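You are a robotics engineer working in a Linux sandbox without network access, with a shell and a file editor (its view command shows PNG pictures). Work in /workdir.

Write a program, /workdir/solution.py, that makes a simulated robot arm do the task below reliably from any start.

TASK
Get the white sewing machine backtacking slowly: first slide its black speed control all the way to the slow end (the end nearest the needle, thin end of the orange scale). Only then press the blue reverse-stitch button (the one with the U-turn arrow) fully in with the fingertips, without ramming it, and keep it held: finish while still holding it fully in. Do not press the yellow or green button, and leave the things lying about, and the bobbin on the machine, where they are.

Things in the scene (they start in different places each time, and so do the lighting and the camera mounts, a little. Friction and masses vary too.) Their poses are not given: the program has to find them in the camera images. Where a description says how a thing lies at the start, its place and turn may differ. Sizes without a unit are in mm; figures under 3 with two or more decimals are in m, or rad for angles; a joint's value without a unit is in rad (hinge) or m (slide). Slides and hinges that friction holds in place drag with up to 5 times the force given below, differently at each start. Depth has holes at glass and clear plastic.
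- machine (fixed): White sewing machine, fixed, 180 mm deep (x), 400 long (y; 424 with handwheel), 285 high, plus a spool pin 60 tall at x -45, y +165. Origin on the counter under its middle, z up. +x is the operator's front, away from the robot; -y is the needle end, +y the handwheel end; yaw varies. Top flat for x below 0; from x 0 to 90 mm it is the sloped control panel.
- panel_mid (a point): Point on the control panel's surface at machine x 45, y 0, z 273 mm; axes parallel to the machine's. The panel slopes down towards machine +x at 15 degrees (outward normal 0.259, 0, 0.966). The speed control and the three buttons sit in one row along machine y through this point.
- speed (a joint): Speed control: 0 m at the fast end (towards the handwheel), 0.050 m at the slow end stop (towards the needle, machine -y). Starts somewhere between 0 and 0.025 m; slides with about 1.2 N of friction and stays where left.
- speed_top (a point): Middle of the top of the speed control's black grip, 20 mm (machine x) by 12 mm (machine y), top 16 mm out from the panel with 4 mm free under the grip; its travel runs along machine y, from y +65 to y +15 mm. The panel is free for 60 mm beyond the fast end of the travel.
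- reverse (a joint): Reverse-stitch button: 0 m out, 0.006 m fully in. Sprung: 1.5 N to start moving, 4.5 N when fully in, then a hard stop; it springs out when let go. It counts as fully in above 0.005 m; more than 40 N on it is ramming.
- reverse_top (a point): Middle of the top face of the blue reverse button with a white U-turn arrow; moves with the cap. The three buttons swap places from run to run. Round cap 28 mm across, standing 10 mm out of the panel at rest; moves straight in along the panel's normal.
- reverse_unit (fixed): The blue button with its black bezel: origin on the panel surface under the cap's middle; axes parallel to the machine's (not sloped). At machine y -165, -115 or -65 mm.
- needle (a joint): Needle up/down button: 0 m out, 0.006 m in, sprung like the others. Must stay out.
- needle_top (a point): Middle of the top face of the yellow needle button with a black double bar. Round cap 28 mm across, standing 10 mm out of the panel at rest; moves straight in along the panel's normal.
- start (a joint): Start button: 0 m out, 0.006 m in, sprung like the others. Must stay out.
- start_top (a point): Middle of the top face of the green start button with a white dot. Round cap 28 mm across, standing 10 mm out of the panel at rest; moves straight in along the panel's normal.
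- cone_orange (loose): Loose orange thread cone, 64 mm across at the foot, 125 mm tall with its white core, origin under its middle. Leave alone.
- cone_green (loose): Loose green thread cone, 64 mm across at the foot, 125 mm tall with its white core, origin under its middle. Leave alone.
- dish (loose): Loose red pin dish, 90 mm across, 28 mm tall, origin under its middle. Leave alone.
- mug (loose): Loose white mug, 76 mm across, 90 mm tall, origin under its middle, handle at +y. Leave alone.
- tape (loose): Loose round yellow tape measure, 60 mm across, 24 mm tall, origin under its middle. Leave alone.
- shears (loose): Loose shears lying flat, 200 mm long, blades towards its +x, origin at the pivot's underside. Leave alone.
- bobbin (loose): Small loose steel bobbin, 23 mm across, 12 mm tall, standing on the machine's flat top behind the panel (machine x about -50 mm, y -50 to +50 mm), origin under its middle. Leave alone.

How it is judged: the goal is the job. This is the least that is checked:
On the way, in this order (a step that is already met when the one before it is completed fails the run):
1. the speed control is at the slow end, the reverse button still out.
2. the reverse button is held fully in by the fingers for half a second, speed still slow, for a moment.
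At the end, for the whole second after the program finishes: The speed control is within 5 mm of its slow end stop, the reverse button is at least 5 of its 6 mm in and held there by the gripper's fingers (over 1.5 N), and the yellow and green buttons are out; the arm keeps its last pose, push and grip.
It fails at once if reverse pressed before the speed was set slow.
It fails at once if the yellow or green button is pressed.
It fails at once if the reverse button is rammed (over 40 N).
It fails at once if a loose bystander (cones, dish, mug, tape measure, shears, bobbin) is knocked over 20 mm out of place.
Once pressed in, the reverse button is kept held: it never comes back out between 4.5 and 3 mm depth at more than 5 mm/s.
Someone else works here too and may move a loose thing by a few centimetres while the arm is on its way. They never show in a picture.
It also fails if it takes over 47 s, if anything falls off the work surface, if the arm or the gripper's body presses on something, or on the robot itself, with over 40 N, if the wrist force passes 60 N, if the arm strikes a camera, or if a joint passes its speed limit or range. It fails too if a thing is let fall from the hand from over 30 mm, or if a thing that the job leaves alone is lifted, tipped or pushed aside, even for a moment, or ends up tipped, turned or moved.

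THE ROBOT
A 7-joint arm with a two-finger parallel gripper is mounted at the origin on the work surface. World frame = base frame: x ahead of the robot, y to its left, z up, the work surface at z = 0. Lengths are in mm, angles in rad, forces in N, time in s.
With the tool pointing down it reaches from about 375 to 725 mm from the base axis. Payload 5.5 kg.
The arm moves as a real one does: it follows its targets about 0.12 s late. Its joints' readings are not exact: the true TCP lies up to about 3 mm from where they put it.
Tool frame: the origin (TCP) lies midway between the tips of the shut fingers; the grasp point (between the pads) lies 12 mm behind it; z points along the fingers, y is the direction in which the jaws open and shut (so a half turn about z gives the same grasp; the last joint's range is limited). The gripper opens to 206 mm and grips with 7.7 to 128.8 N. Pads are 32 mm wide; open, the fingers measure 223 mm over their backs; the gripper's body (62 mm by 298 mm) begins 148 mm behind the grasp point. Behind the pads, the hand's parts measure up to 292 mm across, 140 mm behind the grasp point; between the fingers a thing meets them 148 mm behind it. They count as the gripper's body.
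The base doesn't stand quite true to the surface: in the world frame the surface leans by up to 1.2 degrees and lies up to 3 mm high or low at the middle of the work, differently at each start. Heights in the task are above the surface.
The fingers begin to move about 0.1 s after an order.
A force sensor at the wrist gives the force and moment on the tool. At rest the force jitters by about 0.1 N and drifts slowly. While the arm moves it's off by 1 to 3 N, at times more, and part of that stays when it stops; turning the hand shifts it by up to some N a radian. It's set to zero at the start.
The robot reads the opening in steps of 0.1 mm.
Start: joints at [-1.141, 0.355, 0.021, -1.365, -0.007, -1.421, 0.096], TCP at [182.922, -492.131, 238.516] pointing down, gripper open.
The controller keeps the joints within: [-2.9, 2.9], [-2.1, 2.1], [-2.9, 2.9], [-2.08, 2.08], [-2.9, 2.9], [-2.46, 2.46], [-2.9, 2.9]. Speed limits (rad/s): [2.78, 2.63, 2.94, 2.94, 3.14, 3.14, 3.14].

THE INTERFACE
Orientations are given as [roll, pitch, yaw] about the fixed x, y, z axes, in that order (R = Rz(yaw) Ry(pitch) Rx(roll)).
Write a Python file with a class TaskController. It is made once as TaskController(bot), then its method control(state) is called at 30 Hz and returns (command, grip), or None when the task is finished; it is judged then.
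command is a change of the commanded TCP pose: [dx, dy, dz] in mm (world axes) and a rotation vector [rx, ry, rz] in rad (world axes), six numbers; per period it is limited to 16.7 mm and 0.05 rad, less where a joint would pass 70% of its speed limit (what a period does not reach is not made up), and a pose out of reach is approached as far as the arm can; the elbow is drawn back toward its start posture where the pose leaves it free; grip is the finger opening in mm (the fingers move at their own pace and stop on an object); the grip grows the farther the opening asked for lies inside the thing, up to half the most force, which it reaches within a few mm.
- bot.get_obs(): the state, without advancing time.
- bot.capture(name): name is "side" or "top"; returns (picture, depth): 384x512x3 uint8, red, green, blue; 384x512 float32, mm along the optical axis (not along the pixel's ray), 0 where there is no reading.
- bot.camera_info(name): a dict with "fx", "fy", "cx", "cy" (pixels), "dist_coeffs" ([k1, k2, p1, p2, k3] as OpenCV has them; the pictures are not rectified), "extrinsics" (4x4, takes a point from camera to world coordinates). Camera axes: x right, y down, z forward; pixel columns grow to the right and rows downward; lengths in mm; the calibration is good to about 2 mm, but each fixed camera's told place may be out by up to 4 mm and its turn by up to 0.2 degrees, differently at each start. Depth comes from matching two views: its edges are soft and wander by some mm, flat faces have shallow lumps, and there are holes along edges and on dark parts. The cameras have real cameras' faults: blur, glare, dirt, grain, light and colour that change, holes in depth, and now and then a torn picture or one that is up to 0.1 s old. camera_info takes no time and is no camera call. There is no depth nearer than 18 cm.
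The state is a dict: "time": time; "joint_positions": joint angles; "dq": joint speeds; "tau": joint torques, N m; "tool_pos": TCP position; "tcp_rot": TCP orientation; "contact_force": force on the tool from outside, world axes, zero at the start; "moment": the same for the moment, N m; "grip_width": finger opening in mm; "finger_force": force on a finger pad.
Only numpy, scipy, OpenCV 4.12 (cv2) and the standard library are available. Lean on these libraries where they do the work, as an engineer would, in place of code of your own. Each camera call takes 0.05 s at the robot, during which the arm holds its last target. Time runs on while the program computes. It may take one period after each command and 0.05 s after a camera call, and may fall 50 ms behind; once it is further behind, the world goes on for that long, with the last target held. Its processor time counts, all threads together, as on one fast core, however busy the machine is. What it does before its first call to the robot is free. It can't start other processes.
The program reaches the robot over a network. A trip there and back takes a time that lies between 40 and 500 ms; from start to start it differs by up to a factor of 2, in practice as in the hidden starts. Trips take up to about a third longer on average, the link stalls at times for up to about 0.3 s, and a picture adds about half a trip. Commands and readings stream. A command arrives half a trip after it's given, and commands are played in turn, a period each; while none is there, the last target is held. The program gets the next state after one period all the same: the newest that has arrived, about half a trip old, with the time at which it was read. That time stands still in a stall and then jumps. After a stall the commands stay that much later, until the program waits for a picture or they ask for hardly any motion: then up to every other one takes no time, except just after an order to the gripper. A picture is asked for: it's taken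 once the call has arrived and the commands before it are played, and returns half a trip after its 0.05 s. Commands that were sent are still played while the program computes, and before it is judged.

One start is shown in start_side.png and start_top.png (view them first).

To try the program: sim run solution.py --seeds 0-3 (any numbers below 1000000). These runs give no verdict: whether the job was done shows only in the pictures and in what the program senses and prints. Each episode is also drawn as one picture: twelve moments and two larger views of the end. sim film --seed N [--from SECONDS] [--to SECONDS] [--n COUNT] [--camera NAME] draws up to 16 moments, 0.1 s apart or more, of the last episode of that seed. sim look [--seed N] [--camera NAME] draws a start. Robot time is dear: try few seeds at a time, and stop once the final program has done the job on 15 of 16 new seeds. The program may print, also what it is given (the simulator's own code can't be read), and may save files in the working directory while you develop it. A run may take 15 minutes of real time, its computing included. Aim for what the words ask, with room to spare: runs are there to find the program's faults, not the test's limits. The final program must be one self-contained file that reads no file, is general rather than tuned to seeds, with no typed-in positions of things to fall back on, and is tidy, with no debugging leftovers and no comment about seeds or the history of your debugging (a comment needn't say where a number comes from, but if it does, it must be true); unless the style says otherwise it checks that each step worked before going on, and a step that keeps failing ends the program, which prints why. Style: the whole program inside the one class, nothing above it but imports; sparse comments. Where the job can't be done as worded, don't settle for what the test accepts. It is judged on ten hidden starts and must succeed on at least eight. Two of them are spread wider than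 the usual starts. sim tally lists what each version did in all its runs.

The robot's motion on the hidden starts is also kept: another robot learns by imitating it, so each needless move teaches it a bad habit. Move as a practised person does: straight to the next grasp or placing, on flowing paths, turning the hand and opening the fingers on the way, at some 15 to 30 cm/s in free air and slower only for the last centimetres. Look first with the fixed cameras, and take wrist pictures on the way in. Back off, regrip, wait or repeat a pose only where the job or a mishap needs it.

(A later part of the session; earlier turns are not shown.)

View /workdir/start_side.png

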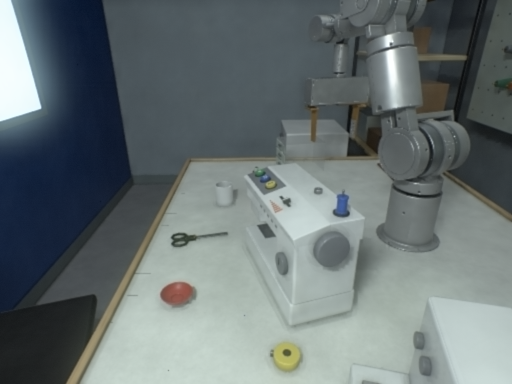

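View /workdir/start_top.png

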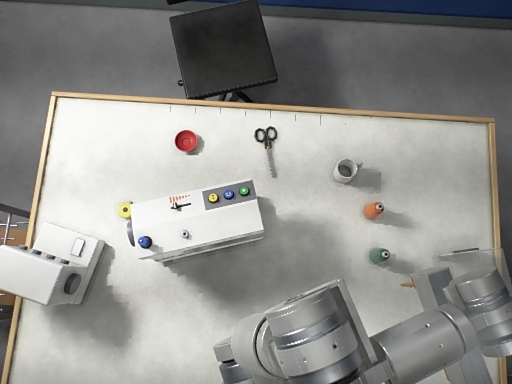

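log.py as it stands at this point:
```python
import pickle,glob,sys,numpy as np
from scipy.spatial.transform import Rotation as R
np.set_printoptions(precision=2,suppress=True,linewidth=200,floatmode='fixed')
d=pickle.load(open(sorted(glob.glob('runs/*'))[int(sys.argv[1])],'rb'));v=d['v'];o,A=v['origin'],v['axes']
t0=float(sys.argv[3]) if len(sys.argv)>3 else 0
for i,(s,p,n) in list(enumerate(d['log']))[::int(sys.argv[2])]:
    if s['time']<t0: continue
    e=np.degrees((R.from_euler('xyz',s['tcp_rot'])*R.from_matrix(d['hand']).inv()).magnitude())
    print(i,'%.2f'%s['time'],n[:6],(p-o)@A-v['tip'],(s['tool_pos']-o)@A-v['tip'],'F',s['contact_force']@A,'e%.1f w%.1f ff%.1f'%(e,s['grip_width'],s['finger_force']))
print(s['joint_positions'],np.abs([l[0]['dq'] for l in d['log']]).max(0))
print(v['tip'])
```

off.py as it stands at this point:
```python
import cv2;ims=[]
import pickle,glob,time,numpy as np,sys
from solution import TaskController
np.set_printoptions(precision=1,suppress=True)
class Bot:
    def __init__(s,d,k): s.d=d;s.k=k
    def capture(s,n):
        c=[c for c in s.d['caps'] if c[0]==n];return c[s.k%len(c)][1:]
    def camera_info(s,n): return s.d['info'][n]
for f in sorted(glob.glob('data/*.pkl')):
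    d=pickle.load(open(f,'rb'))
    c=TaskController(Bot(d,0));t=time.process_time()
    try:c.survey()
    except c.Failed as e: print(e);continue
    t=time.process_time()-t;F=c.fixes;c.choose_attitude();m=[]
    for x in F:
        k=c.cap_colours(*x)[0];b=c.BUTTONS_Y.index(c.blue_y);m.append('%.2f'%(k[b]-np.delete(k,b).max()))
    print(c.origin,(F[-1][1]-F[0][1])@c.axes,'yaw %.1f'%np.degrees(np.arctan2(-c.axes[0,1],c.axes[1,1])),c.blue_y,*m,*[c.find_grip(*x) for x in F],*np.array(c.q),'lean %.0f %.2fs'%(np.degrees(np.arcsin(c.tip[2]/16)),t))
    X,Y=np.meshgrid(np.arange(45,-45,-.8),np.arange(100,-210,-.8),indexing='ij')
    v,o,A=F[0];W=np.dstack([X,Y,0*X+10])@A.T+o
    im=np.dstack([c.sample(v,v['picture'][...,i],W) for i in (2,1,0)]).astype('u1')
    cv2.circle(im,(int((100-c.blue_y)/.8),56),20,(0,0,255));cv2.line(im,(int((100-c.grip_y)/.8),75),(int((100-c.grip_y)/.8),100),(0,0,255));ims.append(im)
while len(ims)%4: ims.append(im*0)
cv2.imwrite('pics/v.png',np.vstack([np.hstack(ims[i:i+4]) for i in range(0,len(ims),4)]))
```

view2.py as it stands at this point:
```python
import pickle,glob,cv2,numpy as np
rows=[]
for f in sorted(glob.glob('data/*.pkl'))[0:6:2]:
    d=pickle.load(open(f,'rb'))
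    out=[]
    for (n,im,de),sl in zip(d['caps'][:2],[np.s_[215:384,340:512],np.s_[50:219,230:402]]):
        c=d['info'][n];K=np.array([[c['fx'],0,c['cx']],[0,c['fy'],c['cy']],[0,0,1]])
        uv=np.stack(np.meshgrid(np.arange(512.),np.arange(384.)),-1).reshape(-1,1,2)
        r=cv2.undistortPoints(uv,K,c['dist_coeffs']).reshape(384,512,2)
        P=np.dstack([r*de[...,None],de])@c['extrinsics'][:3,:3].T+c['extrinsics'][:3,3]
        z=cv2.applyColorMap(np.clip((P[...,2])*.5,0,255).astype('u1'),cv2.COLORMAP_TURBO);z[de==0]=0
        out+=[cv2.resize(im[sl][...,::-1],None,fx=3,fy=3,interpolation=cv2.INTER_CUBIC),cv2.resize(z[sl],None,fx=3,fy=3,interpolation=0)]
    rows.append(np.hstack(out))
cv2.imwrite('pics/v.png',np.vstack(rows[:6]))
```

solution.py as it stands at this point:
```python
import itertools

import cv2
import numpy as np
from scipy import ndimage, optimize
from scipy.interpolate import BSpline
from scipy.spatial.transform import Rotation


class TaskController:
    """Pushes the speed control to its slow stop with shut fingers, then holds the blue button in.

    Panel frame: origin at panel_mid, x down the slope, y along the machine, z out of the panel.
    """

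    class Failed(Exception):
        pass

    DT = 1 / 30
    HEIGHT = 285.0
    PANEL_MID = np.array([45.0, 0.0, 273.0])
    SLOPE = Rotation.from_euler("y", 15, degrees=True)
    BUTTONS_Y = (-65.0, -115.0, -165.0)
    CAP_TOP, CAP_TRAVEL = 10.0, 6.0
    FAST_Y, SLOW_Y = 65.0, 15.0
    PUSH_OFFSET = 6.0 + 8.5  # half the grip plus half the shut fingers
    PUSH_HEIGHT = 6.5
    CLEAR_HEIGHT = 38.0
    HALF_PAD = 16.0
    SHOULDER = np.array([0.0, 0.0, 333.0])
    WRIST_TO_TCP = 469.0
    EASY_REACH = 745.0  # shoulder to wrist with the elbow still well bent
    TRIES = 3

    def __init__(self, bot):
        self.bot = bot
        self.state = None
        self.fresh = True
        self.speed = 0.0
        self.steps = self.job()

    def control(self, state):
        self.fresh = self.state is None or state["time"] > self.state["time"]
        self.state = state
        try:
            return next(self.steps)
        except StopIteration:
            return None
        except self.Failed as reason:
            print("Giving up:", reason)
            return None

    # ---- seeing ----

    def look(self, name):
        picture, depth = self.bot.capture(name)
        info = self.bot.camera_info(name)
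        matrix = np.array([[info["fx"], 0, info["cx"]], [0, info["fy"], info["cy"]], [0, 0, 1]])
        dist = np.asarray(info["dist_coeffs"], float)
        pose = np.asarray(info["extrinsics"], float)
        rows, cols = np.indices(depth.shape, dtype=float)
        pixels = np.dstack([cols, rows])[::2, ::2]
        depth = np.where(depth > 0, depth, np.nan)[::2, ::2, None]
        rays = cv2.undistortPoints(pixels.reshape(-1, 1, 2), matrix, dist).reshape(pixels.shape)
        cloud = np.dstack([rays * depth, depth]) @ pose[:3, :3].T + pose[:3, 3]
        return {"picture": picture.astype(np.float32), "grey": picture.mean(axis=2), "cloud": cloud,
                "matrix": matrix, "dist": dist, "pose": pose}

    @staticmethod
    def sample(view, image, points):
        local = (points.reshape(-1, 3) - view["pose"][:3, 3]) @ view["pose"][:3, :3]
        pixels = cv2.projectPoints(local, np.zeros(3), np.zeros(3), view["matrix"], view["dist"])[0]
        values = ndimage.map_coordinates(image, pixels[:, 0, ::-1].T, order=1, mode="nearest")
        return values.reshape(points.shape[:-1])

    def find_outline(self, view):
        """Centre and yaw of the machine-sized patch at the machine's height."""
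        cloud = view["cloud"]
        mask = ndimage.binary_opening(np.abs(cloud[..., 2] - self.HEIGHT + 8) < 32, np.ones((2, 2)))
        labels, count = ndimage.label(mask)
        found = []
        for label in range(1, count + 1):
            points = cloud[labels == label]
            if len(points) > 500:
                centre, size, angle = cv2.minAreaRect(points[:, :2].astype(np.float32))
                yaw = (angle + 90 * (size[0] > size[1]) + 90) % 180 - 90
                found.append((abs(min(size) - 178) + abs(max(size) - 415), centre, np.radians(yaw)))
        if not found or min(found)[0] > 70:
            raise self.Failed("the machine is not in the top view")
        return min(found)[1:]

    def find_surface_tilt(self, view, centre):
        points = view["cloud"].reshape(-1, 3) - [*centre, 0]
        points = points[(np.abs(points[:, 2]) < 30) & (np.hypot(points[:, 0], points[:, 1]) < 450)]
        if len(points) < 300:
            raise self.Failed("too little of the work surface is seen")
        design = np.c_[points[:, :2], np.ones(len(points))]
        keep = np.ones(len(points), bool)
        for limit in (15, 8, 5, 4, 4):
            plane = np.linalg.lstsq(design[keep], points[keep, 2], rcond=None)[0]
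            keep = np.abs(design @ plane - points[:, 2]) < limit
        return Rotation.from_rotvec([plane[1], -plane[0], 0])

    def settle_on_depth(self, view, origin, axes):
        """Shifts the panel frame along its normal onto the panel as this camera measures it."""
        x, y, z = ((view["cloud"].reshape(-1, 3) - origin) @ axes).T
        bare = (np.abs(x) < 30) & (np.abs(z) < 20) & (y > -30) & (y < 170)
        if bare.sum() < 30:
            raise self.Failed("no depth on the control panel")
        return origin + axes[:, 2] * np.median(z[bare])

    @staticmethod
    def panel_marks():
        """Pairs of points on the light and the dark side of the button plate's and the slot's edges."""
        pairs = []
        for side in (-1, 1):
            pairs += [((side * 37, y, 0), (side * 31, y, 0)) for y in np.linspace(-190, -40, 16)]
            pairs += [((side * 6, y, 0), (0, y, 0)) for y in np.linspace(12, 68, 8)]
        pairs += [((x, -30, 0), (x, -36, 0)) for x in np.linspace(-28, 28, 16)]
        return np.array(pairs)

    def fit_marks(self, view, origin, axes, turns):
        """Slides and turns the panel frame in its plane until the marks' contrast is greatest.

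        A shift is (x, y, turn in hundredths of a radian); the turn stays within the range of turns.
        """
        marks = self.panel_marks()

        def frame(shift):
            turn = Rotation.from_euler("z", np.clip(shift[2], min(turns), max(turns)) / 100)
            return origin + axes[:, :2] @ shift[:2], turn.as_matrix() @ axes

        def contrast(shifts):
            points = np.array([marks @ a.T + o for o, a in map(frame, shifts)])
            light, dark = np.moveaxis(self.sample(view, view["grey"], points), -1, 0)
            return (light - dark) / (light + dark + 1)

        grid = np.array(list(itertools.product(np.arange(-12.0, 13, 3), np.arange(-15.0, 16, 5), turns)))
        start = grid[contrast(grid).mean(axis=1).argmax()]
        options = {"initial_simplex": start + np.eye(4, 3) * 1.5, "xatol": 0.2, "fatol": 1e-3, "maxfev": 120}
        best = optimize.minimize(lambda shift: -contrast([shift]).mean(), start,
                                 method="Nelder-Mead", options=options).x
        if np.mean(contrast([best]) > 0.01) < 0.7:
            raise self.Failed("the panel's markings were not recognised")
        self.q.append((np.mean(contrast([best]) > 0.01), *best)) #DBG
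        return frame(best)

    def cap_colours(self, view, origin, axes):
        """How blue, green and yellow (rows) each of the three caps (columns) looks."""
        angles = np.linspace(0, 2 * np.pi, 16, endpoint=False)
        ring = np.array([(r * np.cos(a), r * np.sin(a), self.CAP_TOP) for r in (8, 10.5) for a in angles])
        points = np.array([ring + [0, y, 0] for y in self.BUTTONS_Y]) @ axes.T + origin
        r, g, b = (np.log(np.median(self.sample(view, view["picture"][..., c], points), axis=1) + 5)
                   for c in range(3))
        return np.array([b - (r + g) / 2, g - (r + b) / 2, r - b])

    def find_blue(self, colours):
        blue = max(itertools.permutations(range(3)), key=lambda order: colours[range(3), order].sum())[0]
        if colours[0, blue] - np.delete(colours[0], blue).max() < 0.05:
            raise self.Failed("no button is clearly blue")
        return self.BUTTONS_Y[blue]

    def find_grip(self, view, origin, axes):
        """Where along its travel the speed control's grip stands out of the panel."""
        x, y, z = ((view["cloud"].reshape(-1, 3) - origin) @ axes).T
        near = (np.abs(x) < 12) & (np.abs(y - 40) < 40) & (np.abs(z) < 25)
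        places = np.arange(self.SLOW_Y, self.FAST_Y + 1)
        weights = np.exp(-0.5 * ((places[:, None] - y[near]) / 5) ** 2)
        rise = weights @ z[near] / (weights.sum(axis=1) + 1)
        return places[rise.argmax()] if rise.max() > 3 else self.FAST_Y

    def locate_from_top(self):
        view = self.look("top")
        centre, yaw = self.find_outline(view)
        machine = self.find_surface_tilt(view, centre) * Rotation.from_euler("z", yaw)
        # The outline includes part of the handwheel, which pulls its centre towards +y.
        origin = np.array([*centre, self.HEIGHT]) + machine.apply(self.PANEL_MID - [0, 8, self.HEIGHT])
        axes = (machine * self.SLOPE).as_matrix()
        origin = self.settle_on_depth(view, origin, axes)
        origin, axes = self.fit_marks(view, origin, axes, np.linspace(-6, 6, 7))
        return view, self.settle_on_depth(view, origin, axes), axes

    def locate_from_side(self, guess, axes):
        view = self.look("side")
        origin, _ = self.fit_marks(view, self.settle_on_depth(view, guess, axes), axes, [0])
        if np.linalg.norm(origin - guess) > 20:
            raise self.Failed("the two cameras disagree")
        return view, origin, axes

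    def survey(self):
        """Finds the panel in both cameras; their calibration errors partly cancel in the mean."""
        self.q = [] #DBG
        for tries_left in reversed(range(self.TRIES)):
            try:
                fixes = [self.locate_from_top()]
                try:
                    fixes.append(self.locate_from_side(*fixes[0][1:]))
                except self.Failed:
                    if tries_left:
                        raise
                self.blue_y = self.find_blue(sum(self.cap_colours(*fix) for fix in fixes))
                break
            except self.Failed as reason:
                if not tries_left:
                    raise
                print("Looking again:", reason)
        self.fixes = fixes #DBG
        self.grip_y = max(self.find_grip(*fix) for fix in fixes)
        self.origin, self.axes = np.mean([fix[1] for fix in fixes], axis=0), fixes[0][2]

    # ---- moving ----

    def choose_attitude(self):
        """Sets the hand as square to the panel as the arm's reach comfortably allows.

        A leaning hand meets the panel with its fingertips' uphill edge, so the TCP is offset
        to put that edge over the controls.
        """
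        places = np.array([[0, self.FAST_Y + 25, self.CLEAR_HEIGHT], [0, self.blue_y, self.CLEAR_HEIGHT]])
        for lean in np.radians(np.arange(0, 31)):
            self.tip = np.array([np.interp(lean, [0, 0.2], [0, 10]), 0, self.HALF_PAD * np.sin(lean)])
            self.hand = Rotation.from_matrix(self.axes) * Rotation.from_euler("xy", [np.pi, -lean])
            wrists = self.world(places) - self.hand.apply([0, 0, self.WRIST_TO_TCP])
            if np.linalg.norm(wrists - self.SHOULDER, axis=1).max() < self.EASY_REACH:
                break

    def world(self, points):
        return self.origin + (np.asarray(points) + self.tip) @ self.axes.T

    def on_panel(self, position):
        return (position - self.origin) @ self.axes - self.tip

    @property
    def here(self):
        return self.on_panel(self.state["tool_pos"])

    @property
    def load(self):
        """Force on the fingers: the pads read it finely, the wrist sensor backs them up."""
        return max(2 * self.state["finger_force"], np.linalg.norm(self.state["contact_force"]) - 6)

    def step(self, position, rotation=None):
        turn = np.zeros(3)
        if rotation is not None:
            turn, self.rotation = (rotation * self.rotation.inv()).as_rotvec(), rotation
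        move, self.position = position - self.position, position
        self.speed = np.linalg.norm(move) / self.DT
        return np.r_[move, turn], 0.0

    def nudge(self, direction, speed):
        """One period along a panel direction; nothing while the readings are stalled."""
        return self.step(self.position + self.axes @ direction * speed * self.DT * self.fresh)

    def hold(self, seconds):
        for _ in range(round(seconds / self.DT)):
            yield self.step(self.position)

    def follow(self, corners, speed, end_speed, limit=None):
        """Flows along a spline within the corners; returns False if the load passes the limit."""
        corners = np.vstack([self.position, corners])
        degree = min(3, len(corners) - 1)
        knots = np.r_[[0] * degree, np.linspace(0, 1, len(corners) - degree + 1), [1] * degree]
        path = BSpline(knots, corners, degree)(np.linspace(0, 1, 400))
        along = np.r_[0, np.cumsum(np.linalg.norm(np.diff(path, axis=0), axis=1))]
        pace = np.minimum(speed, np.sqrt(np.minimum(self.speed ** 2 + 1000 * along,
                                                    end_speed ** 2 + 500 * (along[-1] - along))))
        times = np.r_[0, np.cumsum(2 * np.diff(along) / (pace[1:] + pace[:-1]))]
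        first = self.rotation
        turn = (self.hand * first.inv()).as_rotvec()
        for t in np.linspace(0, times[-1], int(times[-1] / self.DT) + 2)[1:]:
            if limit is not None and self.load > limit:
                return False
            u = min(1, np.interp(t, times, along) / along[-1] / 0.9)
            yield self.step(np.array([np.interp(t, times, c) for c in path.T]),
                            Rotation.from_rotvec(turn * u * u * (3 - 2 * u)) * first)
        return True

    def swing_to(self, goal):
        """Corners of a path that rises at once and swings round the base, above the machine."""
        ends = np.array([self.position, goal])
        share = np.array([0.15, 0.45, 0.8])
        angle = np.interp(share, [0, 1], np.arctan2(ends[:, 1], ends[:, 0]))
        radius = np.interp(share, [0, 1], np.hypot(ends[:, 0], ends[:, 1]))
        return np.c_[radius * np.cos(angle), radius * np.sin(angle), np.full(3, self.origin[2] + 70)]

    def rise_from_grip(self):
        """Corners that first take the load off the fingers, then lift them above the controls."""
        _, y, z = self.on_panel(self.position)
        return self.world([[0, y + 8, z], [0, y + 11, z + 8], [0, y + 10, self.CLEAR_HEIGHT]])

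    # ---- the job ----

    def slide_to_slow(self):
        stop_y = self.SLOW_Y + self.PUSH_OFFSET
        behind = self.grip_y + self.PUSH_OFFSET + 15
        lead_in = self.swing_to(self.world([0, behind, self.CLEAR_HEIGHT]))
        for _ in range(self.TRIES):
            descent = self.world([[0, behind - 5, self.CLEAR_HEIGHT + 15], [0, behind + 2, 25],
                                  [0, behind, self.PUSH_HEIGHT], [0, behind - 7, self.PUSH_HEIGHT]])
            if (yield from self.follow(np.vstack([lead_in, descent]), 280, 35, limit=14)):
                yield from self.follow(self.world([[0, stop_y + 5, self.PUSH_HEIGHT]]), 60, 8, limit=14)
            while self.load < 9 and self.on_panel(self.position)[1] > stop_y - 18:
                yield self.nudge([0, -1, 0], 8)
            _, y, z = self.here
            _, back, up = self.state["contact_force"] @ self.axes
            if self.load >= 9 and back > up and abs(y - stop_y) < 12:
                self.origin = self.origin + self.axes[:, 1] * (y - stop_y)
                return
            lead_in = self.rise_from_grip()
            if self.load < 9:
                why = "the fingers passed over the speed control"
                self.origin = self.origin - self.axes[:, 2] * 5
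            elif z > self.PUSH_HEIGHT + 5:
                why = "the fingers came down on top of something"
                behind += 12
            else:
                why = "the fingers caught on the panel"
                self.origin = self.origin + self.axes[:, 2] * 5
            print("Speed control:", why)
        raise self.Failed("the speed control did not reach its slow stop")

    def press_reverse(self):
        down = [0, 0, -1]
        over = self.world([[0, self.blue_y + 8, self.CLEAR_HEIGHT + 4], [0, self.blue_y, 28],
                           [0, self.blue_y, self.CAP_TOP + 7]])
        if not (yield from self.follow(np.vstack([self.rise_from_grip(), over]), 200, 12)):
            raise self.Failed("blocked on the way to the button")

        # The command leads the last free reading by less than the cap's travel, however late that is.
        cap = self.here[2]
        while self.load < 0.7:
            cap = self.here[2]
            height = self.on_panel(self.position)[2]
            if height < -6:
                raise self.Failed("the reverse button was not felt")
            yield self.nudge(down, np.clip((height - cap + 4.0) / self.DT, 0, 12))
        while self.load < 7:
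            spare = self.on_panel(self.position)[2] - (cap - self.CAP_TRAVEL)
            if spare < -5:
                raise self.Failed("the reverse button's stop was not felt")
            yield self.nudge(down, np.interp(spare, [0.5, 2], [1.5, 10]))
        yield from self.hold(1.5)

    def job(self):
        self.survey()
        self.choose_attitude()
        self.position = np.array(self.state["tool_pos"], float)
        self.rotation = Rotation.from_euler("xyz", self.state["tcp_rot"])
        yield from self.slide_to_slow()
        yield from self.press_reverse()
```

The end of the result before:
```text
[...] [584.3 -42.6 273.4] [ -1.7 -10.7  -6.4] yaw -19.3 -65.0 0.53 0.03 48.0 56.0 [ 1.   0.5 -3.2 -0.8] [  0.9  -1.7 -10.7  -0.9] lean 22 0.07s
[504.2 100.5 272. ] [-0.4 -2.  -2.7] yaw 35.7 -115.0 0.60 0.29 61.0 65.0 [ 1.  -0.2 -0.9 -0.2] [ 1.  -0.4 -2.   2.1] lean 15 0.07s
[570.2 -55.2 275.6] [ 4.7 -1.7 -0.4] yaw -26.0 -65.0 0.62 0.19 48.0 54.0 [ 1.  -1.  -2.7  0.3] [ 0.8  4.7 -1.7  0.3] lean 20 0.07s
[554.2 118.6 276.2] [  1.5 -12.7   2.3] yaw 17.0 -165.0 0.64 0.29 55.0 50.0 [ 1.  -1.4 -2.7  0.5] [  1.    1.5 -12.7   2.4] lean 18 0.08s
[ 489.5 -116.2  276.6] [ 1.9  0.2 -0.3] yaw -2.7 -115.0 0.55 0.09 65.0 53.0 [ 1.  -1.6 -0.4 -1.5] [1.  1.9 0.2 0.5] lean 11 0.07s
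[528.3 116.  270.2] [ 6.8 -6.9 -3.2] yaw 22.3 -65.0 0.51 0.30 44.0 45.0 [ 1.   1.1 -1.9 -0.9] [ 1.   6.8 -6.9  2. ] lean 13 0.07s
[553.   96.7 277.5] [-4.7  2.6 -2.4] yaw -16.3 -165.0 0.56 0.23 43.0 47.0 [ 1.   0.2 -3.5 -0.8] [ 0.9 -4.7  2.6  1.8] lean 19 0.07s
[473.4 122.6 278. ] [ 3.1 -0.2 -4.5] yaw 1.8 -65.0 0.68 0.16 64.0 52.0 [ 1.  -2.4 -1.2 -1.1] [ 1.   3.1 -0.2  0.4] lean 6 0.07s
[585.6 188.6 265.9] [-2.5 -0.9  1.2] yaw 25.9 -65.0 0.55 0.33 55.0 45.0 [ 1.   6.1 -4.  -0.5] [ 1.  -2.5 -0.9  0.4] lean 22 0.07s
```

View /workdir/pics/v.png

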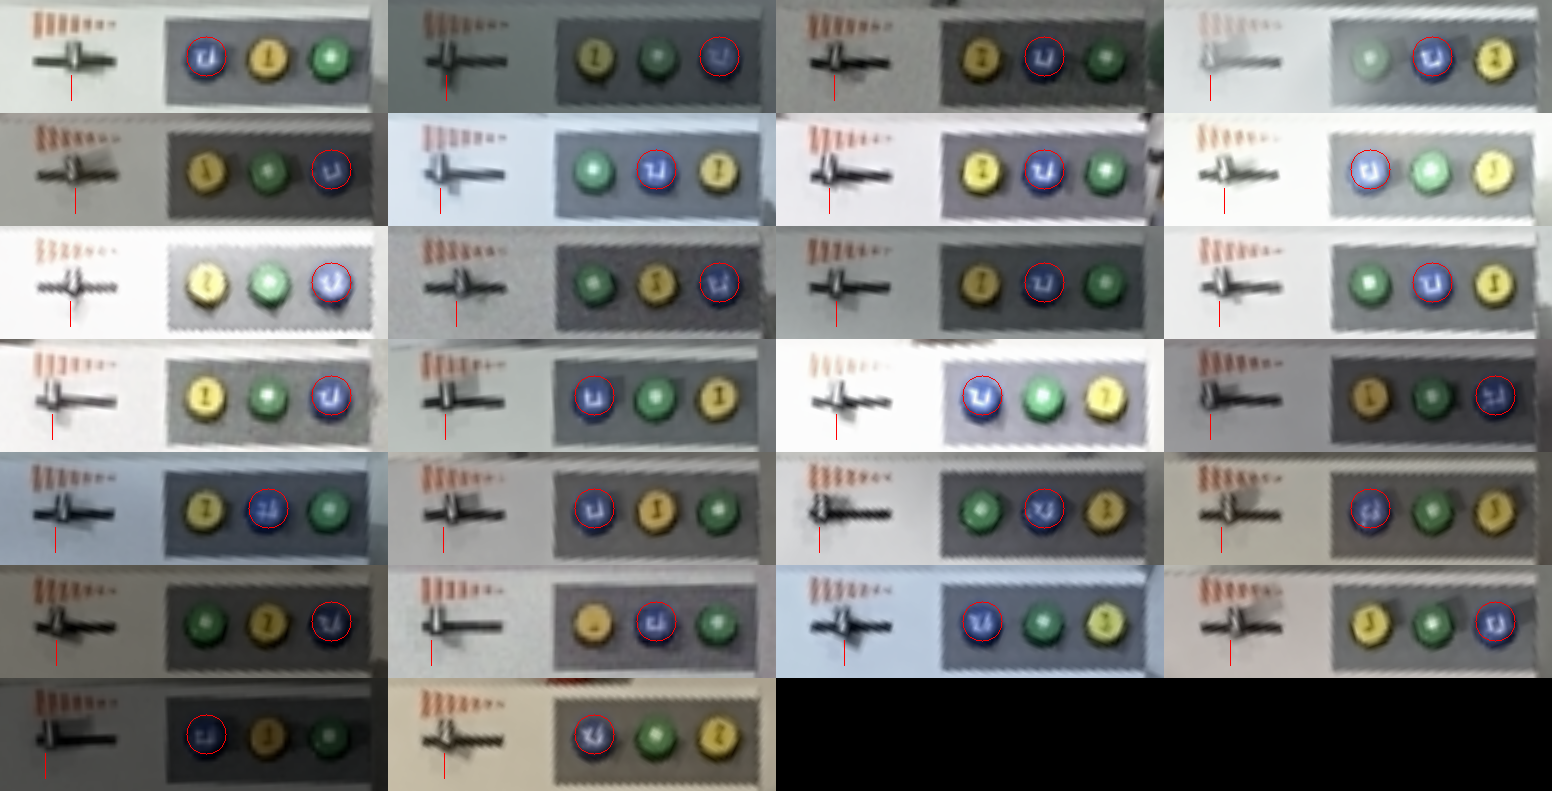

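```bash
cd /workdir; python3 - <<'E'
import re
s=open('solution.py').read()
s=''.join(l for l in s.splitlines(True) if '#DBG' not in l)
s=s.replace("PUSH_HEIGHT = 6.5","PUSH_HEIGHT = 7.0")
s=s.replace('''"""Centre and yaw of the machine-sized patch at the machine's height."""''','''"""Centre, yaw and length of the machine-sized patch at the machine's height."""''')
s=s.replace("found.append((abs(min(size) - 178) + abs(max(size) - 415), centre, np.radians(yaw)))","misfit = abs(min(size) - 178) + abs(max(size) - 415)\n                found.append((misfit, centre, np.radians(yaw), max(size)))").replace("min(found)[0] > 70","min(found)[0] > 110")
s=s.replace("centre, yaw = self.find_outline","centre, yaw, length = self.find_outline")
s=s.replace('''        # The outline includes part of the handwheel, which pulls its centre towards +y.
        origin = np.array([*centre, self.HEIGHT]) + machine.apply(self.PANEL_MID - [0, 8, self.HEIGHT])
''','''        # Measured from the handwheel end, as the arm may hide the other one.
        offset = self.PANEL_MID + [0, length / 2 - 218, -self.HEIGHT]
        origin = np.array([*centre, self.HEIGHT]) + machine.apply(offset)
''')
s=s.replace('''        self.grip_y = max(self.find_grip(*fix) for fix in fixes)
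        self.origin, self.axes = np.mean([fix[1] for fix in fixes], axis=0), fixes[0][2]
''','''        self.grip_y = max(self.find_grip(*fix) for fix in fixes)
        _, origin, self.axes = fixes[0]
        # The side camera looks along the panel, so it has less say in y.
        self.origin = origin + self.axes @ ((fixes[-1][1] - origin) @ self.axes * [0.5, 0.3, 0.5])
''')
s=s.replace("[0.15, 0.45, 0.8]","[0.08, 0.45, 0.8]")
a=s.index("    def hold(");b=s.index("    def follow(");s=s[:a]+s[b:]
a=s.index("    def press_reverse");b=s.index("    def job(")
s=s[:a]+'''    def touch_reverse(self):
        """Hops over to the blue cap and feels for it; returns the height of its top at rest."""
        over = self.world([[0, self.blue_y + 8, self.CLEAR_HEIGHT + 4], [0, self.blue_y, 28],
                           [0, self.blue_y, self.CAP_TOP + 6]])
        yield from self.follow(np.vstack([self.rise_from_grip(), over]), 200, 10)
        free = self.CLEAR_HEIGHT
        while self.load < 1:
            free = self.here[2]
            if self.ordered[2] < -3:
                raise self.Failed("the reverse button was not felt")
            # Leading the last free reading by less than the cap's travel cannot ram it, however late.
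            lead = free - self.ordered[2]
            yield self.nudge([0, 0, -1], np.clip(6 * (self.CAP_TRAVEL - 0.5 - lead), 0, 10))
        return min(free, self.here[2] + max(0, self.load - self.CAP_PRELOAD) / self.CAP_RATE)

    def hold_reverse(self, cap):
        """Eases the cap onto its hard stop and waits for a light, steady push."""
        steady = 0.0
        deadline = self.state["time"] + 12
        while steady < 0.7:
            beyond = cap - self.CAP_TRAVEL - self.ordered[2]
            if beyond > 4 or self.state["time"] > deadline:
                raise self.Failed("no steady push on the reverse button's stop")
            if self.load < 6.5:
                steady, speed = 0.0, np.interp(beyond, [-1.5, 0, 0.8, 1.5], [8, 2, 1, 0.5])
            elif self.load > 22 and beyond > 0.3:
                steady, speed = 0.0, -0.7
            else:
                steady, speed = steady + self.DT * self.fresh, 0
            yield self.nudge([0, 0, -1], speed)
        if cap - self.here[2] < self.CAP_TRAVEL - 1:
            raise self.Failed("the reverse button stopped short of fully in")

'''+s[b:]
s=s.replace("        yield from self.press_reverse()\n","        cap = yield from self.touch_reverse()\n        yield from self.hold_reverse(cap)\n        print(f\"Speed is slow; reverse is held {cap - self.here[2]:.1f} mm in with {self.load:.0f} N.\")\n")
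s=s.replace("    FAST_Y,","    CAP_PRELOAD, CAP_RATE = 1.5, 0.5  # N, N/mm\n    FAST_Y,")
s=s.replace('''    @property
    def load''','''    @property
    def ordered(self):
        return self.on_panel(self.position)

    @property
    def load''').replace("_, y, z = self.on_panel(self.position)","_, y, z = self.ordered").replace("self.on_panel(self.position)[1]","self.ordered[1]")
open('solution.py','w').write(s)
E
cat > clr.py <<'E'
import numpy as np,itertools,pickle,glob
from solution import TaskController as T
from scipy.spatial.transform import Rotation as R
from off0 import Bot
for f in sorted(glob.glob('data/*.pkl')):
    c=T(Bot(pickle.load(open(f,'rb')),0));c.survey();print(c.origin.round(1),c.blue_y,end=' ')
print()
for x,y,yaw in itertools.product((360,610),(-150,300),(-40,0,40)):
    c=T(None);M=R.from_euler('z',yaw,degrees=True);o=np.array([x,y,0.]);c.origin=o+M.apply(c.PANEL_MID);c.axes=(M*c.SLOPE).as_matrix();c.blue_y=-165;c.grip_y=65
    c.choose_attitude();c.position=np.array([183,-492,238.]);c.rotation=R.from_euler('xyz',[np.pi,0,-1.215])
    c.state=dict(finger_force=0,contact_force=np.zeros(3));m=1e9;w=[];mr=0
    for i,(cmd,_) in enumerate(c.slide_to_slow()):
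        mr=max(mr,np.linalg.norm(cmd[3:]))
        w.append(np.linalg.norm(c.position-c.rotation.apply([0,0,469])-c.SHOULDER))
        if c.ordered[1]>60 and abs(c.ordered[0])<25 and c.ordered[2]<40:break
        h=max(0,103-max(0,i/30-.05)*127)+9
        p=M.inv().apply(c.position+c.rotation.apply([[a,b,0] for a in(-16,16) for b in(-h,h)])-o)
        top=np.where(p[:,0]<0,297,np.maximum(285+16-.268*p[:,0],0))
        d=np.linalg.norm(np.maximum(0,np.c_[abs(p[:,0])-90,abs(p[:,1])-200,p[:,2]-top]),axis=1).min();m=min(m,d)
    print(x,y,yaw,'clear %.0f wrist %.0f-%.0f lean %.0f rot %.3f'%(m,min(w),max(w),np.degrees(np.arcsin(c.tip[2]/16)),mr))
E
sed -n '2,9p' off.py > off0.py; python3 clr.py
```

```text
[500.5 -25.8 270.3] -65.0 [442.4 225.4 274.6] -165.0 [585.8 -17.9 272.7] -115.0 [511.8  59.8 274. ] -115.0 [552.4 120.6 273.3] -165.0 [502.5 214.9 274.3] -115.0 [622.7  82.8 271. ] -115.0 [480.9 -51.9 271. ] -65.0 [429.8 273.  269.6] -165.0 [548.4 146.1 275.2] -165.0 [466.3 -67.  276. ] -115.0 [484.9 190.5 274.9] -115.0 [583.8 116.  275.2] -165.0 [614.5 -59.  276. ] -65.0 [613.  212.8 271.8] -65.0 [496.  126.8 273.6] -165.0 [519.3 -56.2 277. ] -115.0 [585.  -40.6 273.3] -65.0 [503.9 100.9 272. ] -115.0 [570.3 -54.9 275.6] -65.0 [553.5 121.1 276.3] -165.0 [ 489.5 -116.3  276.6] -115.0 [527.9 117.3 270.2] -65.0 [552.9  96.3 277.5] -165.0 [473.3 122.5 278. ] -65.0 [585.4 188.9 266. ] -65.0 
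360 -150 -40 clear 26 wrist 645-750 lean 0 rot 0.016
360 -150 0 clear 26 wrist 645-704 lean 3 rot 0.032
360 -150 40 clear 26 wrist 596-677 lean 6 rot 0.051
360 300 -40 clear 26 wrist 645-763 lean 1 rot 0.009
360 300 0 clear 28 wrist 645-748 lean 12 rot 0.017
360 300 40 clear 27 wrist 645-736 lean 10 rot 0.027
610 -150 -40 clear 28 wrist 645-765 lean 30 rot 0.012
610 -150 0 clear 28 wrist 645-711 lean 30 rot 0.025
610 -150 40 clear 28 wrist 645-694 lean 30 rot 0.041
610 300 -40 clear 28 wrist 645-863 lean 30 rot 0.008
610 300 0 clear 27 wrist 645-806 lean 30 rot 0.016
610 300 40 clear 26 wrist 645-749 lean 30 rot 0.026
```

```bash
cd /workdir; python3 - <<'E'
s=open('solution.py').read()
s=s.replace('''            turn, self.rotation = (rotation * self.rotation.inv()).as_rotvec(), rotation
''','''            turn = (rotation * self.rotation.inv()).as_rotvec()
            turn /= max(1, np.linalg.norm(turn) / 0.045)
            self.rotation = Rotation.from_rotvec(turn) * self.rotation
''')
open('solution.py','w').write(s)
E
cat > summ.py <<'E'
import pickle,glob,sys,numpy as np,cv2
np.set_printoptions(precision=1,suppress=True,linewidth=200)
ims=[]
for f in sorted(glob.glob('runs/*'))[-int(sys.argv[1]):]:
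    d=pickle.load(open(f,'rb'));v=d['v'];o,A=v['origin'],v['axes'];L=d['log']
    P=np.array([(l[0]['tool_pos']-o)@A-v['tip'] for l in L]);C=np.array([(l[1]-o)@A-v['tip'] for l in L]);ff=np.array([2*l[0]['finger_force'] for l in L]);t=np.array([l[0]['time'] for l in L])
    sl=(ff>.5)&(P[:,1]>10);b=(ff>.5)&(P[:,1]<-30);i0=np.argmax(sl);ib=np.argmax(b)
    print(o,'lean %.0f'%np.degrees(np.arcsin(v['tip'][2]/16)),'| grip touch y %.1f (exp %.1f) z %.1f..%.1f fric %.1f max %.0f | panel err %.1f | btn max %.0f end %.0f over %.1f xy'%(P[i0,1],v['grip_y']+14.5,P[sl,2].min(),P[sl,2].max(),np.percentile(ff[sl],30),ff[sl].max(),P[-1,2]-3.8,ff[b].max(),ff[-1],P[-1,2]-C[-1,2]),P[-1,:2]-[0,v['blue_y']],'t',t[[i0,np.nonzero(sl)[0][-1],ib,-1]],'q4 %.2f'%max(l[0]['joint_positions'][3] for l in L))
    c=d['info']['side'];q=(o+A@[0,-40,10]-c['extrinsics'][:3,3])@c['extrinsics'][:3,:3];u=int(c['fx']*q[0]/q[2]+256);w=int(c['fx']*q[1]/q[2]+192)
    ims.append(cv2.resize(d['caps'][-1][1][w-35:w+35,u-45:u+45,::-1],None,fx=5,fy=5,interpolation=cv2.INTER_CUBIC))
while len(ims)%4: ims.append(ims[0]*0)
cv2.imwrite('pics/v.png',np.vstack([np.hstack(ims[i:i+4]) for i in range(0,len(ims),4)]))
E
cat solution.py wrap.txt > dev.py; for s in 18 11 22 0; do sim run dev.py --seeds $s; done; python3 summ.py 4
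```

View /workdir/pics/v.png

```text
seed 18: ran (14.87 s, 0.06 s of it while the program computed)
  peaks (forces smoothed over 0.04 s; joint_speed as a share of its limit): {'wrist_N': 19.84, 'joint_speed': 0.17}
  printed:
    Speed is slow; reverse is held 6.2 mm in with 15 N.
seed 18 drawn, picture: /workdir/pics/film_29_18.png
1 run
seed 11: ran (11.84 s)
  peaks (forces smoothed over 0.04 s; joint_speed as a share of its limit): {'wrist_N': 23.91, 'joint_speed': 0.17}
  printed:
    Speed is slow; reverse is held 6.4 mm in with 18 N.
seed 11 drawn, picture: /workdir/pics/film_30_11.png
1 run
seed 22: ran (14.77 s, 0.06 s of it while the program computed)
  peaks (forces smoothed over 0.04 s; joint_speed as a share of its limit): {'wrist_N': 29.42, 'joint_speed': 0.18}
  printed:
    Speed is slow; reverse is held 6.0 mm in with 9 N.
seed 22 drawn, picture: /workdir/pics/film_31_22.png
1 run
seed 0: ran (13.16 s, 0.06 s of it while the program computed)
  peaks (forces smoothed over 0.04 s; joint_speed as a share of its limit): {'wrist_N': 16.77, 'joint_speed': 0.17}
  printed:
    Speed is slow; reverse is held 6.2 mm in with 8 N.
seed 0 drawn, picture: /workdir/pics/film_32_0.png
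1 run
[614.  209.7 271.9] lean 25 | grip touch y 77.9 (exp 66.5) z 4.1..10.3 fric 5.0 max 18 | panel err 4.1 | btn max 16 end 15 over 1.9 xy [-0.2 -0.4] t [ 5.4  7.8  8.9 13.2] q4 -1.04
[481.2 -51.  271. ] lean 4 | grip touch y 65.1 (exp 65.5) z 8.2..8.7 fric 5.6 max 15 | panel err -0.5 | btn max 18 end 18 over 1.1 xy [ 0.1 -0.4] t [ 4.3  5.5  7.6 10.1] q4 -0.98
[503.9 101.4 272.1] lean 15 | grip touch y 75.3 (exp 78.5) z 7.0..8.0 fric 2.8 max 26 | panel err -0.2 | btn max 10 end 9 over 1.4 xy [-0.  -0.5] t [ 5.   7.2 10.1 13. ] q4 -1.01
[510.4  56.  274.2] lean 12 | grip touch y 75.1 (exp 77.5) z 7.3..8.3 fric 2.9 max 16 | panel err 2.0 | btn max 9 end 8 over 0.9 xy [ 0.1 -0.3] t [ 5.   7.2  9.3 11.4] q4 -0.98
```

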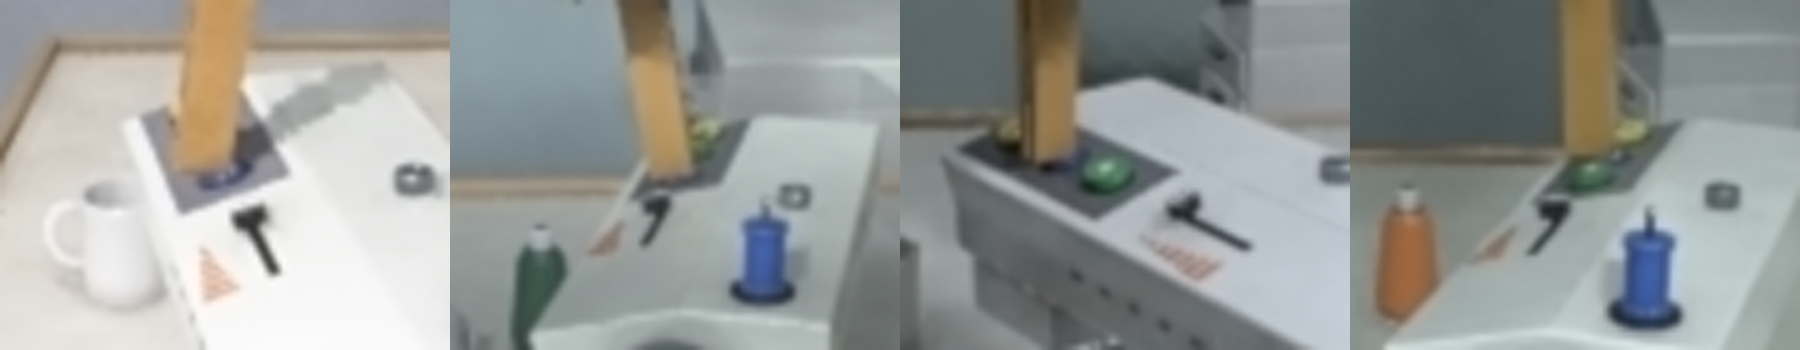

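```bash
cd /workdir; python3 log.py -4 2 4.5 | head -56; echo; python3 log.py -2 2 5.5 | head -36
```

```text
120 4.53 follow [-0.37 81.55 36.09] [-18.72 -15.83  56.49] F [ 0.39 -1.13  0.21] e0.5 w0.4 ff0.0
122 4.59 follow [-0.01 84.95 28.56] [-14.84   0.98  55.97] F [ 0.91 -1.82  0.94] e0.3 w0.4 ff0.0
124 4.66 follow [-0.00 85.50 21.30] [-11.53  17.23  55.12] F [ 1.02 -1.83 -0.35] e0.3 w0.4 ff0.0
126 4.72 follow [-0.00 85.11 15.15] [-8.92 32.93 53.84] F [ 0.70 -2.33 -0.59] e0.3 w0.4 ff0.0
128 4.79 follow [-0.00 83.57 10.34] [-7.15 47.63 51.95] F [ 0.86 -1.93 -0.24] e0.4 w0.4 ff0.0
130 4.86 follow [ 0.00 80.79  7.59] [-6.10 60.15 49.31] F [ 0.20 -1.23  0.41] e0.4 w0.4 ff0.0
132 4.92 follow [ 0.00 78.00  7.00] [-4.63 69.60 46.72] F [ 0.28 -1.48 -0.36] e0.4 w0.4 ff0.0
134 4.99 follow [ 0.00 74.46  7.00] [-1.51 80.10 43.84] F [0.32 0.39 1.20] e0.6 w0.4 ff0.0
136 5.06 follow [ 0.00 70.47  7.00] [ 1.32 85.00 39.05] F [ 0.69 -0.02  0.99] e0.8 w0.4 ff0.0
138 5.12 follow [ 0.00 66.48  7.00] [ 1.95 84.90 30.29] F [ 0.98 -1.29  0.59] e0.7 w0.4 ff0.0
140 5.19 follow [ 0.00 62.50  7.00] [ 0.66 83.49 19.44] F [ 0.18 -1.91 -0.84] e0.4 w0.4 ff0.0
142 5.26 follow [ 0.00 58.51  7.00] [-0.55 81.73 10.32] F [ 0.35 -1.76 -2.43] e0.3 w0.4 ff0.0
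144 5.33 follow [ 0.00 54.52  7.00] [-1.06 79.31  5.07] F [ 0.60 -2.21 -2.07] e0.5 w0.4 ff0.0
146 5.39 follow [ 0.00 50.53  7.00] [-0.74 76.98  4.21] F [-0.37  0.88  1.41] e0.3 w0.4 ff1.5
148 5.46 follow [ 0.00 46.55  7.00] [-0.62 74.09  4.99] F [ 0.14 -2.09 -0.40] e0.2 w0.4 ff0.0
150 5.53 follow [-0.00 42.78  7.00] [-0.87 71.19  5.41] F [ 0.31 -2.25 -0.40] e0.2 w0.4 ff0.0
152 5.59 follow [ 0.00 40.04  7.00] [-0.97 68.59  5.81] F [ 0.22 -2.09  0.03] e0.2 w0.4 ff0.0
154 5.65 follow [ 0.00 38.40  7.00] [-0.92 66.28  6.25] F [ 0.41 -1.66 -0.47] e0.2 w0.4 ff0.0
156 5.72 slide_ [ 0.00 37.73  7.00] [-0.81 63.31  6.64] F [-0.59  2.93 -2.58] e0.2 w0.4 ff2.5
158 5.79 slide_ [ 0.00 37.20  7.00] [-0.83 59.83  6.64] F [-1.43  3.75 -2.71] e0.3 w0.4 ff2.5
160 5.86 slide_ [ 0.00 36.67  7.00] [-0.84 55.56  6.61] F [-1.94  3.38 -1.03] e0.3 w0.4 ff2.6
162 5.92 slide_ [ 0.00 36.13  7.00] [-0.85 51.20  6.60] F [-2.44  3.39 -0.61] e0.2 w0.4 ff2.6
164 5.99 slide_ [ 0.00 35.60  7.00] [-0.87 47.08  6.60] F [-2.46  3.06 -0.85] e0.2 w0.4 ff2.5
166 6.06 slide_ [ 0.00 35.07  7.00] [-0.91 43.50  6.63] F [-1.70  2.83 -2.07] e0.2 w0.4 ff2.5
168 6.12 slide_ [ 0.00 34.53  7.00] [-0.95 40.95  6.80] F [-0.29  2.87 -4.00] e0.1 w0.4 ff2.4
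170 6.19 slide_ [ 0.00 34.00  7.00] [-0.89 38.93  7.17] F [ 0.00  2.99 -4.35] e0.1 w0.4 ff2.4
172 6.26 slide_ [ 0.00 33.47  7.00] [-0.81 36.98  7.70] F [-0.11  3.22 -4.37] e0.1 w0.4 ff2.4
174 6.33 slide_ [ 0.00 32.93  7.00] [-0.71 35.17  8.30] F [-0.18  2.73 -3.66] e0.2 w0.4 ff2.4
176 6.39 slide_ [ 0.00 32.40  7.00] [-0.66 33.93  8.90] F [ 0.14  2.73 -3.93] e0.3 w0.4 ff2.4
178 6.46 slide_ [ 0.00 31.87  7.00] [-0.62 33.34  9.55] F [ 0.22  2.53 -3.48] e0.3 w0.4 ff2.4
180 6.53 slide_ [ 0.00 31.33  7.00] [-0.62 33.25 10.16] F [ 0.36  2.48 -3.00] e0.3 w0.4 ff2.2
182 6.59 slide_ [ 0.00 30.80  7.00] [-0.58 33.25 10.29] F [-0.70  2.45 -2.10] e0.3 w0.4 ff2.2
184 6.66 slide_ [ 0.00 30.27  7.00] [-0.43 33.23 10.01] F [-2.57  2.95  3.87] e0.3 w0.4 ff2.6
186 6.72 slide_ [ 0.00 29.73  7.00] [-0.26 33.01  9.83] F [-2.74  2.84  3.76] e0.3 w0.4 ff2.6
188 6.79 slide_ [ 0.00 29.20  7.00] [-0.20 32.64  9.74] F [-2.53  2.97  3.69] e0.3 w0.4 ff2.6
190 6.86 slide_ [ 0.00 28.67  7.00] [-0.21 32.11  9.75] F [-2.63  2.98  3.52] e0.3 w0.4 ff2.6
192 6.92 slide_ [ 0.00 28.13  7.00] [-0.24 31.54  9.76] F [-1.67  3.00  3.01] e0.3 w0.4 ff2.6
194 6.99 slide_ [ 0.00 27.60  7.00] [-0.21 31.00  9.77] F [-2.89  3.23  2.76] e0.3 w0.4 ff2.5
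196 7.06 slide_ [ 0.00 27.07  7.00] [-0.23 30.49  9.74] F [-2.54  3.11  3.60] e0.3 w0.4 ff2.6
198 7.12 slide_ [ 0.00 26.53  7.00] [-0.24 29.92  9.76] F [-2.54  2.95  3.11] e0.3 w0.4 ff2.6
200 7.19 slide_ [ 0.00 26.00  7.00] [-0.25 29.52  9.75] F [-2.97  5.96  4.37] e0.3 w0.4 ff4.2
202 7.26 slide_ [ 0.00 25.47  7.00] [-0.22 29.52  9.76] F [-4.28  6.29  4.44] e0.3 w0.4 ff4.3
204 7.33 follow [ 0.00 27.08  7.06] [-0.25 29.49  9.77] F [-3.70  7.64  4.53] e0.3 w0.4 ff5.0
206 7.39 follow [ 0.00 30.75  7.88] [-0.23 29.48  9.78] F [-4.65  9.10  3.98] e0.3 w0.4 ff5.6
208 7.46 follow [ 0.00 34.63 12.14] [-0.23 29.44  9.76] F [-5.35 10.81  5.73] e0.3 w0.4 ff6.5
210 7.53 follow [ 0.00 35.69 20.15] [-0.24 29.43  9.77] F [-5.46 12.10  5.67] e0.4 w0.4 ff7.3
212 7.59 follow [-0.00 31.53 29.22] [-0.24 29.40  9.77] F [-5.76 13.65  5.51] e0.4 w0.4 ff8.0
214 7.66 follow [-0.00 20.52 34.75] [-0.24 29.38  9.78] F [-6.16 15.35  6.18] e0.4 w0.4 ff8.8
216 7.72 follow [ 0.00  7.63 37.39] [-0.25 29.37  9.78] F [-6.57 15.73  6.25] e0.4 w0.4 ff9.2
218 7.79 follow [ 0.00 -5.31 38.75] [-0.19 29.47  9.82] F [-7.71  9.17  3.30] e0.4 w0.4 ff5.9
220 7.86 follow [  0.00 -17.33  39.28] [ 0.29 30.45 10.13] F [-0.33 -3.06 -0.74] e0.4 w0.4 ff0.0
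222 7.92 follow [  0.00 -28.28  39.20] [ 0.79 32.87 11.96] F [ 1.27 -1.16 -1.53] e0.4 w0.4 ff0.0
224 7.99 follow [ -0.00 -38.13  38.54] [-0.68 33.17 16.46] F [-0.04 -1.43 -2.79] e0.2 w0.4 ff0.0
226 8.06 follow [  0.00 -46.82  37.23] [-0.32 32.45 25.12] F [ 0.62 -0.41 -0.57] e0.2 w0.4 ff0.0
228 8.12 follow [  0.00 -54.17  34.96] [ 1.98 28.82 34.99] F [0.66 1.05 1.86] e0.6 w0.4 ff0.0
230 8.18 follow [  0.00 -59.74  31.46] [ 3.64 19.59 41.16] F [ 1.19 -0.34  2.20] e0.9 w0.4 ff0.0

146 5.52 slide_ [-0.00 33.22  7.00] [ 1.58 54.92  7.96] F [0.07 1.82 2.58] e0.3 w0.4 ff1.5
148 5.58 slide_ [-0.00 32.69  7.00] [ 1.54 51.58  7.93] F [0.36 2.07 2.71] e0.3 w0.4 ff1.4
150 5.65 slide_ [-0.00 32.15  7.00] [ 1.49 48.29  7.93] F [1.29 1.93 2.11] e0.3 w0.4 ff1.4
152 5.72 slide_ [-0.00 31.62  7.00] [ 1.45 44.93  7.92] F [1.57 1.74 1.66] e0.3 w0.4 ff1.4
154 5.78 slide_ [-0.00 31.09  7.00] [ 1.42 42.02  7.90] F [1.93 1.89 2.01] e0.3 w0.4 ff1.4
156 5.85 slide_ [-0.00 30.55  7.00] [ 1.35 38.56  7.87] F [2.90 1.45 1.68] e0.3 w0.4 ff1.4
158 5.92 slide_ [-0.00 30.02  7.00] [ 1.14 35.94  7.77] F [3.25 1.86 1.70] e0.2 w0.4 ff1.4
160 5.98 slide_ [-0.00 29.49  7.00] [ 0.50 33.74  7.52] F [3.08 1.82 1.37] e0.1 w0.4 ff1.4
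162 6.05 slide_ [-0.00 28.95  7.00] [-0.36 31.80  7.24] F [3.09 1.78 1.28] e0.2 w0.4 ff1.4
164 6.12 slide_ [-0.00 28.42  7.00] [-0.96 30.53  7.07] F [2.92 1.72 1.09] e0.3 w0.4 ff1.3
166 6.17 slide_ [-0.00 27.89  7.00] [-1.10 30.09  7.07] F [3.32 1.75 0.30] e0.3 w0.4 ff1.3
168 6.24 slide_ [-0.00 27.35  7.00] [-1.08 30.02  7.09] F [ 2.35  1.72 -0.47] e0.2 w0.4 ff1.2
170 6.32 slide_ [-0.00 26.82  7.00] [-1.05 30.03  7.07] F [0.89 1.99 0.23] e0.1 w0.4 ff1.3
172 6.38 slide_ [-0.00 26.29  7.00] [-1.01 29.95  7.06] F [-0.19  1.97  0.10] e0.1 w0.4 ff1.3
174 6.44 slide_ [-0.00 25.75  7.00] [-0.99 29.74  7.06] F [-0.98  2.03  0.38] e0.1 w0.4 ff1.3
176 6.52 slide_ [-0.00 25.22  7.00] [-0.96 29.58  7.04] F [-2.40  4.45  1.55] e0.1 w0.4 ff2.5
178 6.58 slide_ [-0.00 24.69  7.00] [-0.96 29.53  7.02] F [-3.28  6.60  2.42] e0.1 w0.4 ff3.8
180 6.65 follow [-0.00 24.96  7.01] [-0.96 29.50  7.01] F [-4.19  8.40  3.39] e0.1 w0.4 ff4.8
182 6.72 follow [-0.00 27.64  7.27] [-0.96 29.47  7.00] F [-4.97 10.99  4.73] e0.2 w0.4 ff5.9
184 6.78 follow [-0.00 31.94  9.39] [-0.96 29.44  6.99] F [-5.75 13.01  5.69] e0.2 w0.4 ff7.1
186 6.85 follow [-0.00 34.39 15.86] [-0.96 29.41  6.99] F [-6.13 14.89  6.71] e0.2 w0.4 ff8.2
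188 6.91 follow [-0.00 33.09 24.78] [-0.96 29.38  6.99] F [-7.03 17.25  7.96] e0.3 w0.4 ff9.2
190 6.98 follow [ 0.00 23.95 31.29] [-0.96 29.35  6.97] F [-7.55 19.69  9.18] e0.3 w0.4 ff10.5
192 7.04 follow [-0.00 11.38 34.76] [-0.96 29.32  6.97] F [-8.39 21.60 10.06] e0.4 w0.4 ff11.5
194 7.11 follow [-0.00 -1.66 36.71] [-0.96 29.30  6.97] F [-9.04 23.84 11.49] e0.4 w0.4 ff12.7
196 7.17 follow [  0.00 -14.78  37.95] [-0.95 29.29  6.97] F [-9.71 24.31 11.59] e0.4 w0.4 ff12.9
198 7.25 follow [  0.00 -27.94  38.75] [-1.03 29.49  7.02] F [-3.99 11.32  4.36] e0.4 w0.4 ff6.4
200 7.31 follow [  0.00 -41.12  39.20] [-0.92 30.39  7.18] F [ 0.28 -0.81 -0.55] e0.3 w0.4 ff0.0
202 7.38 follow [ -0.00 -54.15  39.32] [-0.92 32.81  8.75] F [ 2.12 -1.02 -1.55] e0.3 w0.4 ff0.0
204 7.44 follow [ -0.00 -66.21  39.10] [-2.68 35.13 14.31] F [ 0.40  1.84 -2.34] e0.5 w0.4 ff0.0
206 7.51 follow [ -0.00 -77.18  38.56] [-2.63 33.20 23.88] F [-0.10  2.42  1.24] e0.3 w0.4 ff0.0
208 7.58 follow [ -0.00 -87.03  37.65] [ 0.06 26.08 33.37] F [1.06 2.32 2.20] e0.5 w0.4 ff0.0
210 7.63 follow [ -0.00 -95.72  36.24] [ 2.34 16.42 38.73] F [1.45 0.84 2.66] e0.7 w0.4 ff0.0
212 7.72 follow [  -0.00 -103.13   34.12] [ 3.47  0.44 41.36] F [ 1.62 -0.48  1.80] e0.7 w0.4 ff0.0
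214 7.78 follow [   0.00 -108.97   31.02] [  3.26 -12.57  41.33] F [ 0.93 -0.63  0.80] e0.6 w0.4 ff0.0
216 7.85 follow [   0.00 -112.69   26.95] [  2.96 -25.63  41.12] F [ 0.91 -0.77  0.45] e0.6 w0.4 ff0.0
Exception ignored on flushing sys.stdout:
BrokenPipeError: [Errno 32] Broken pipe
```

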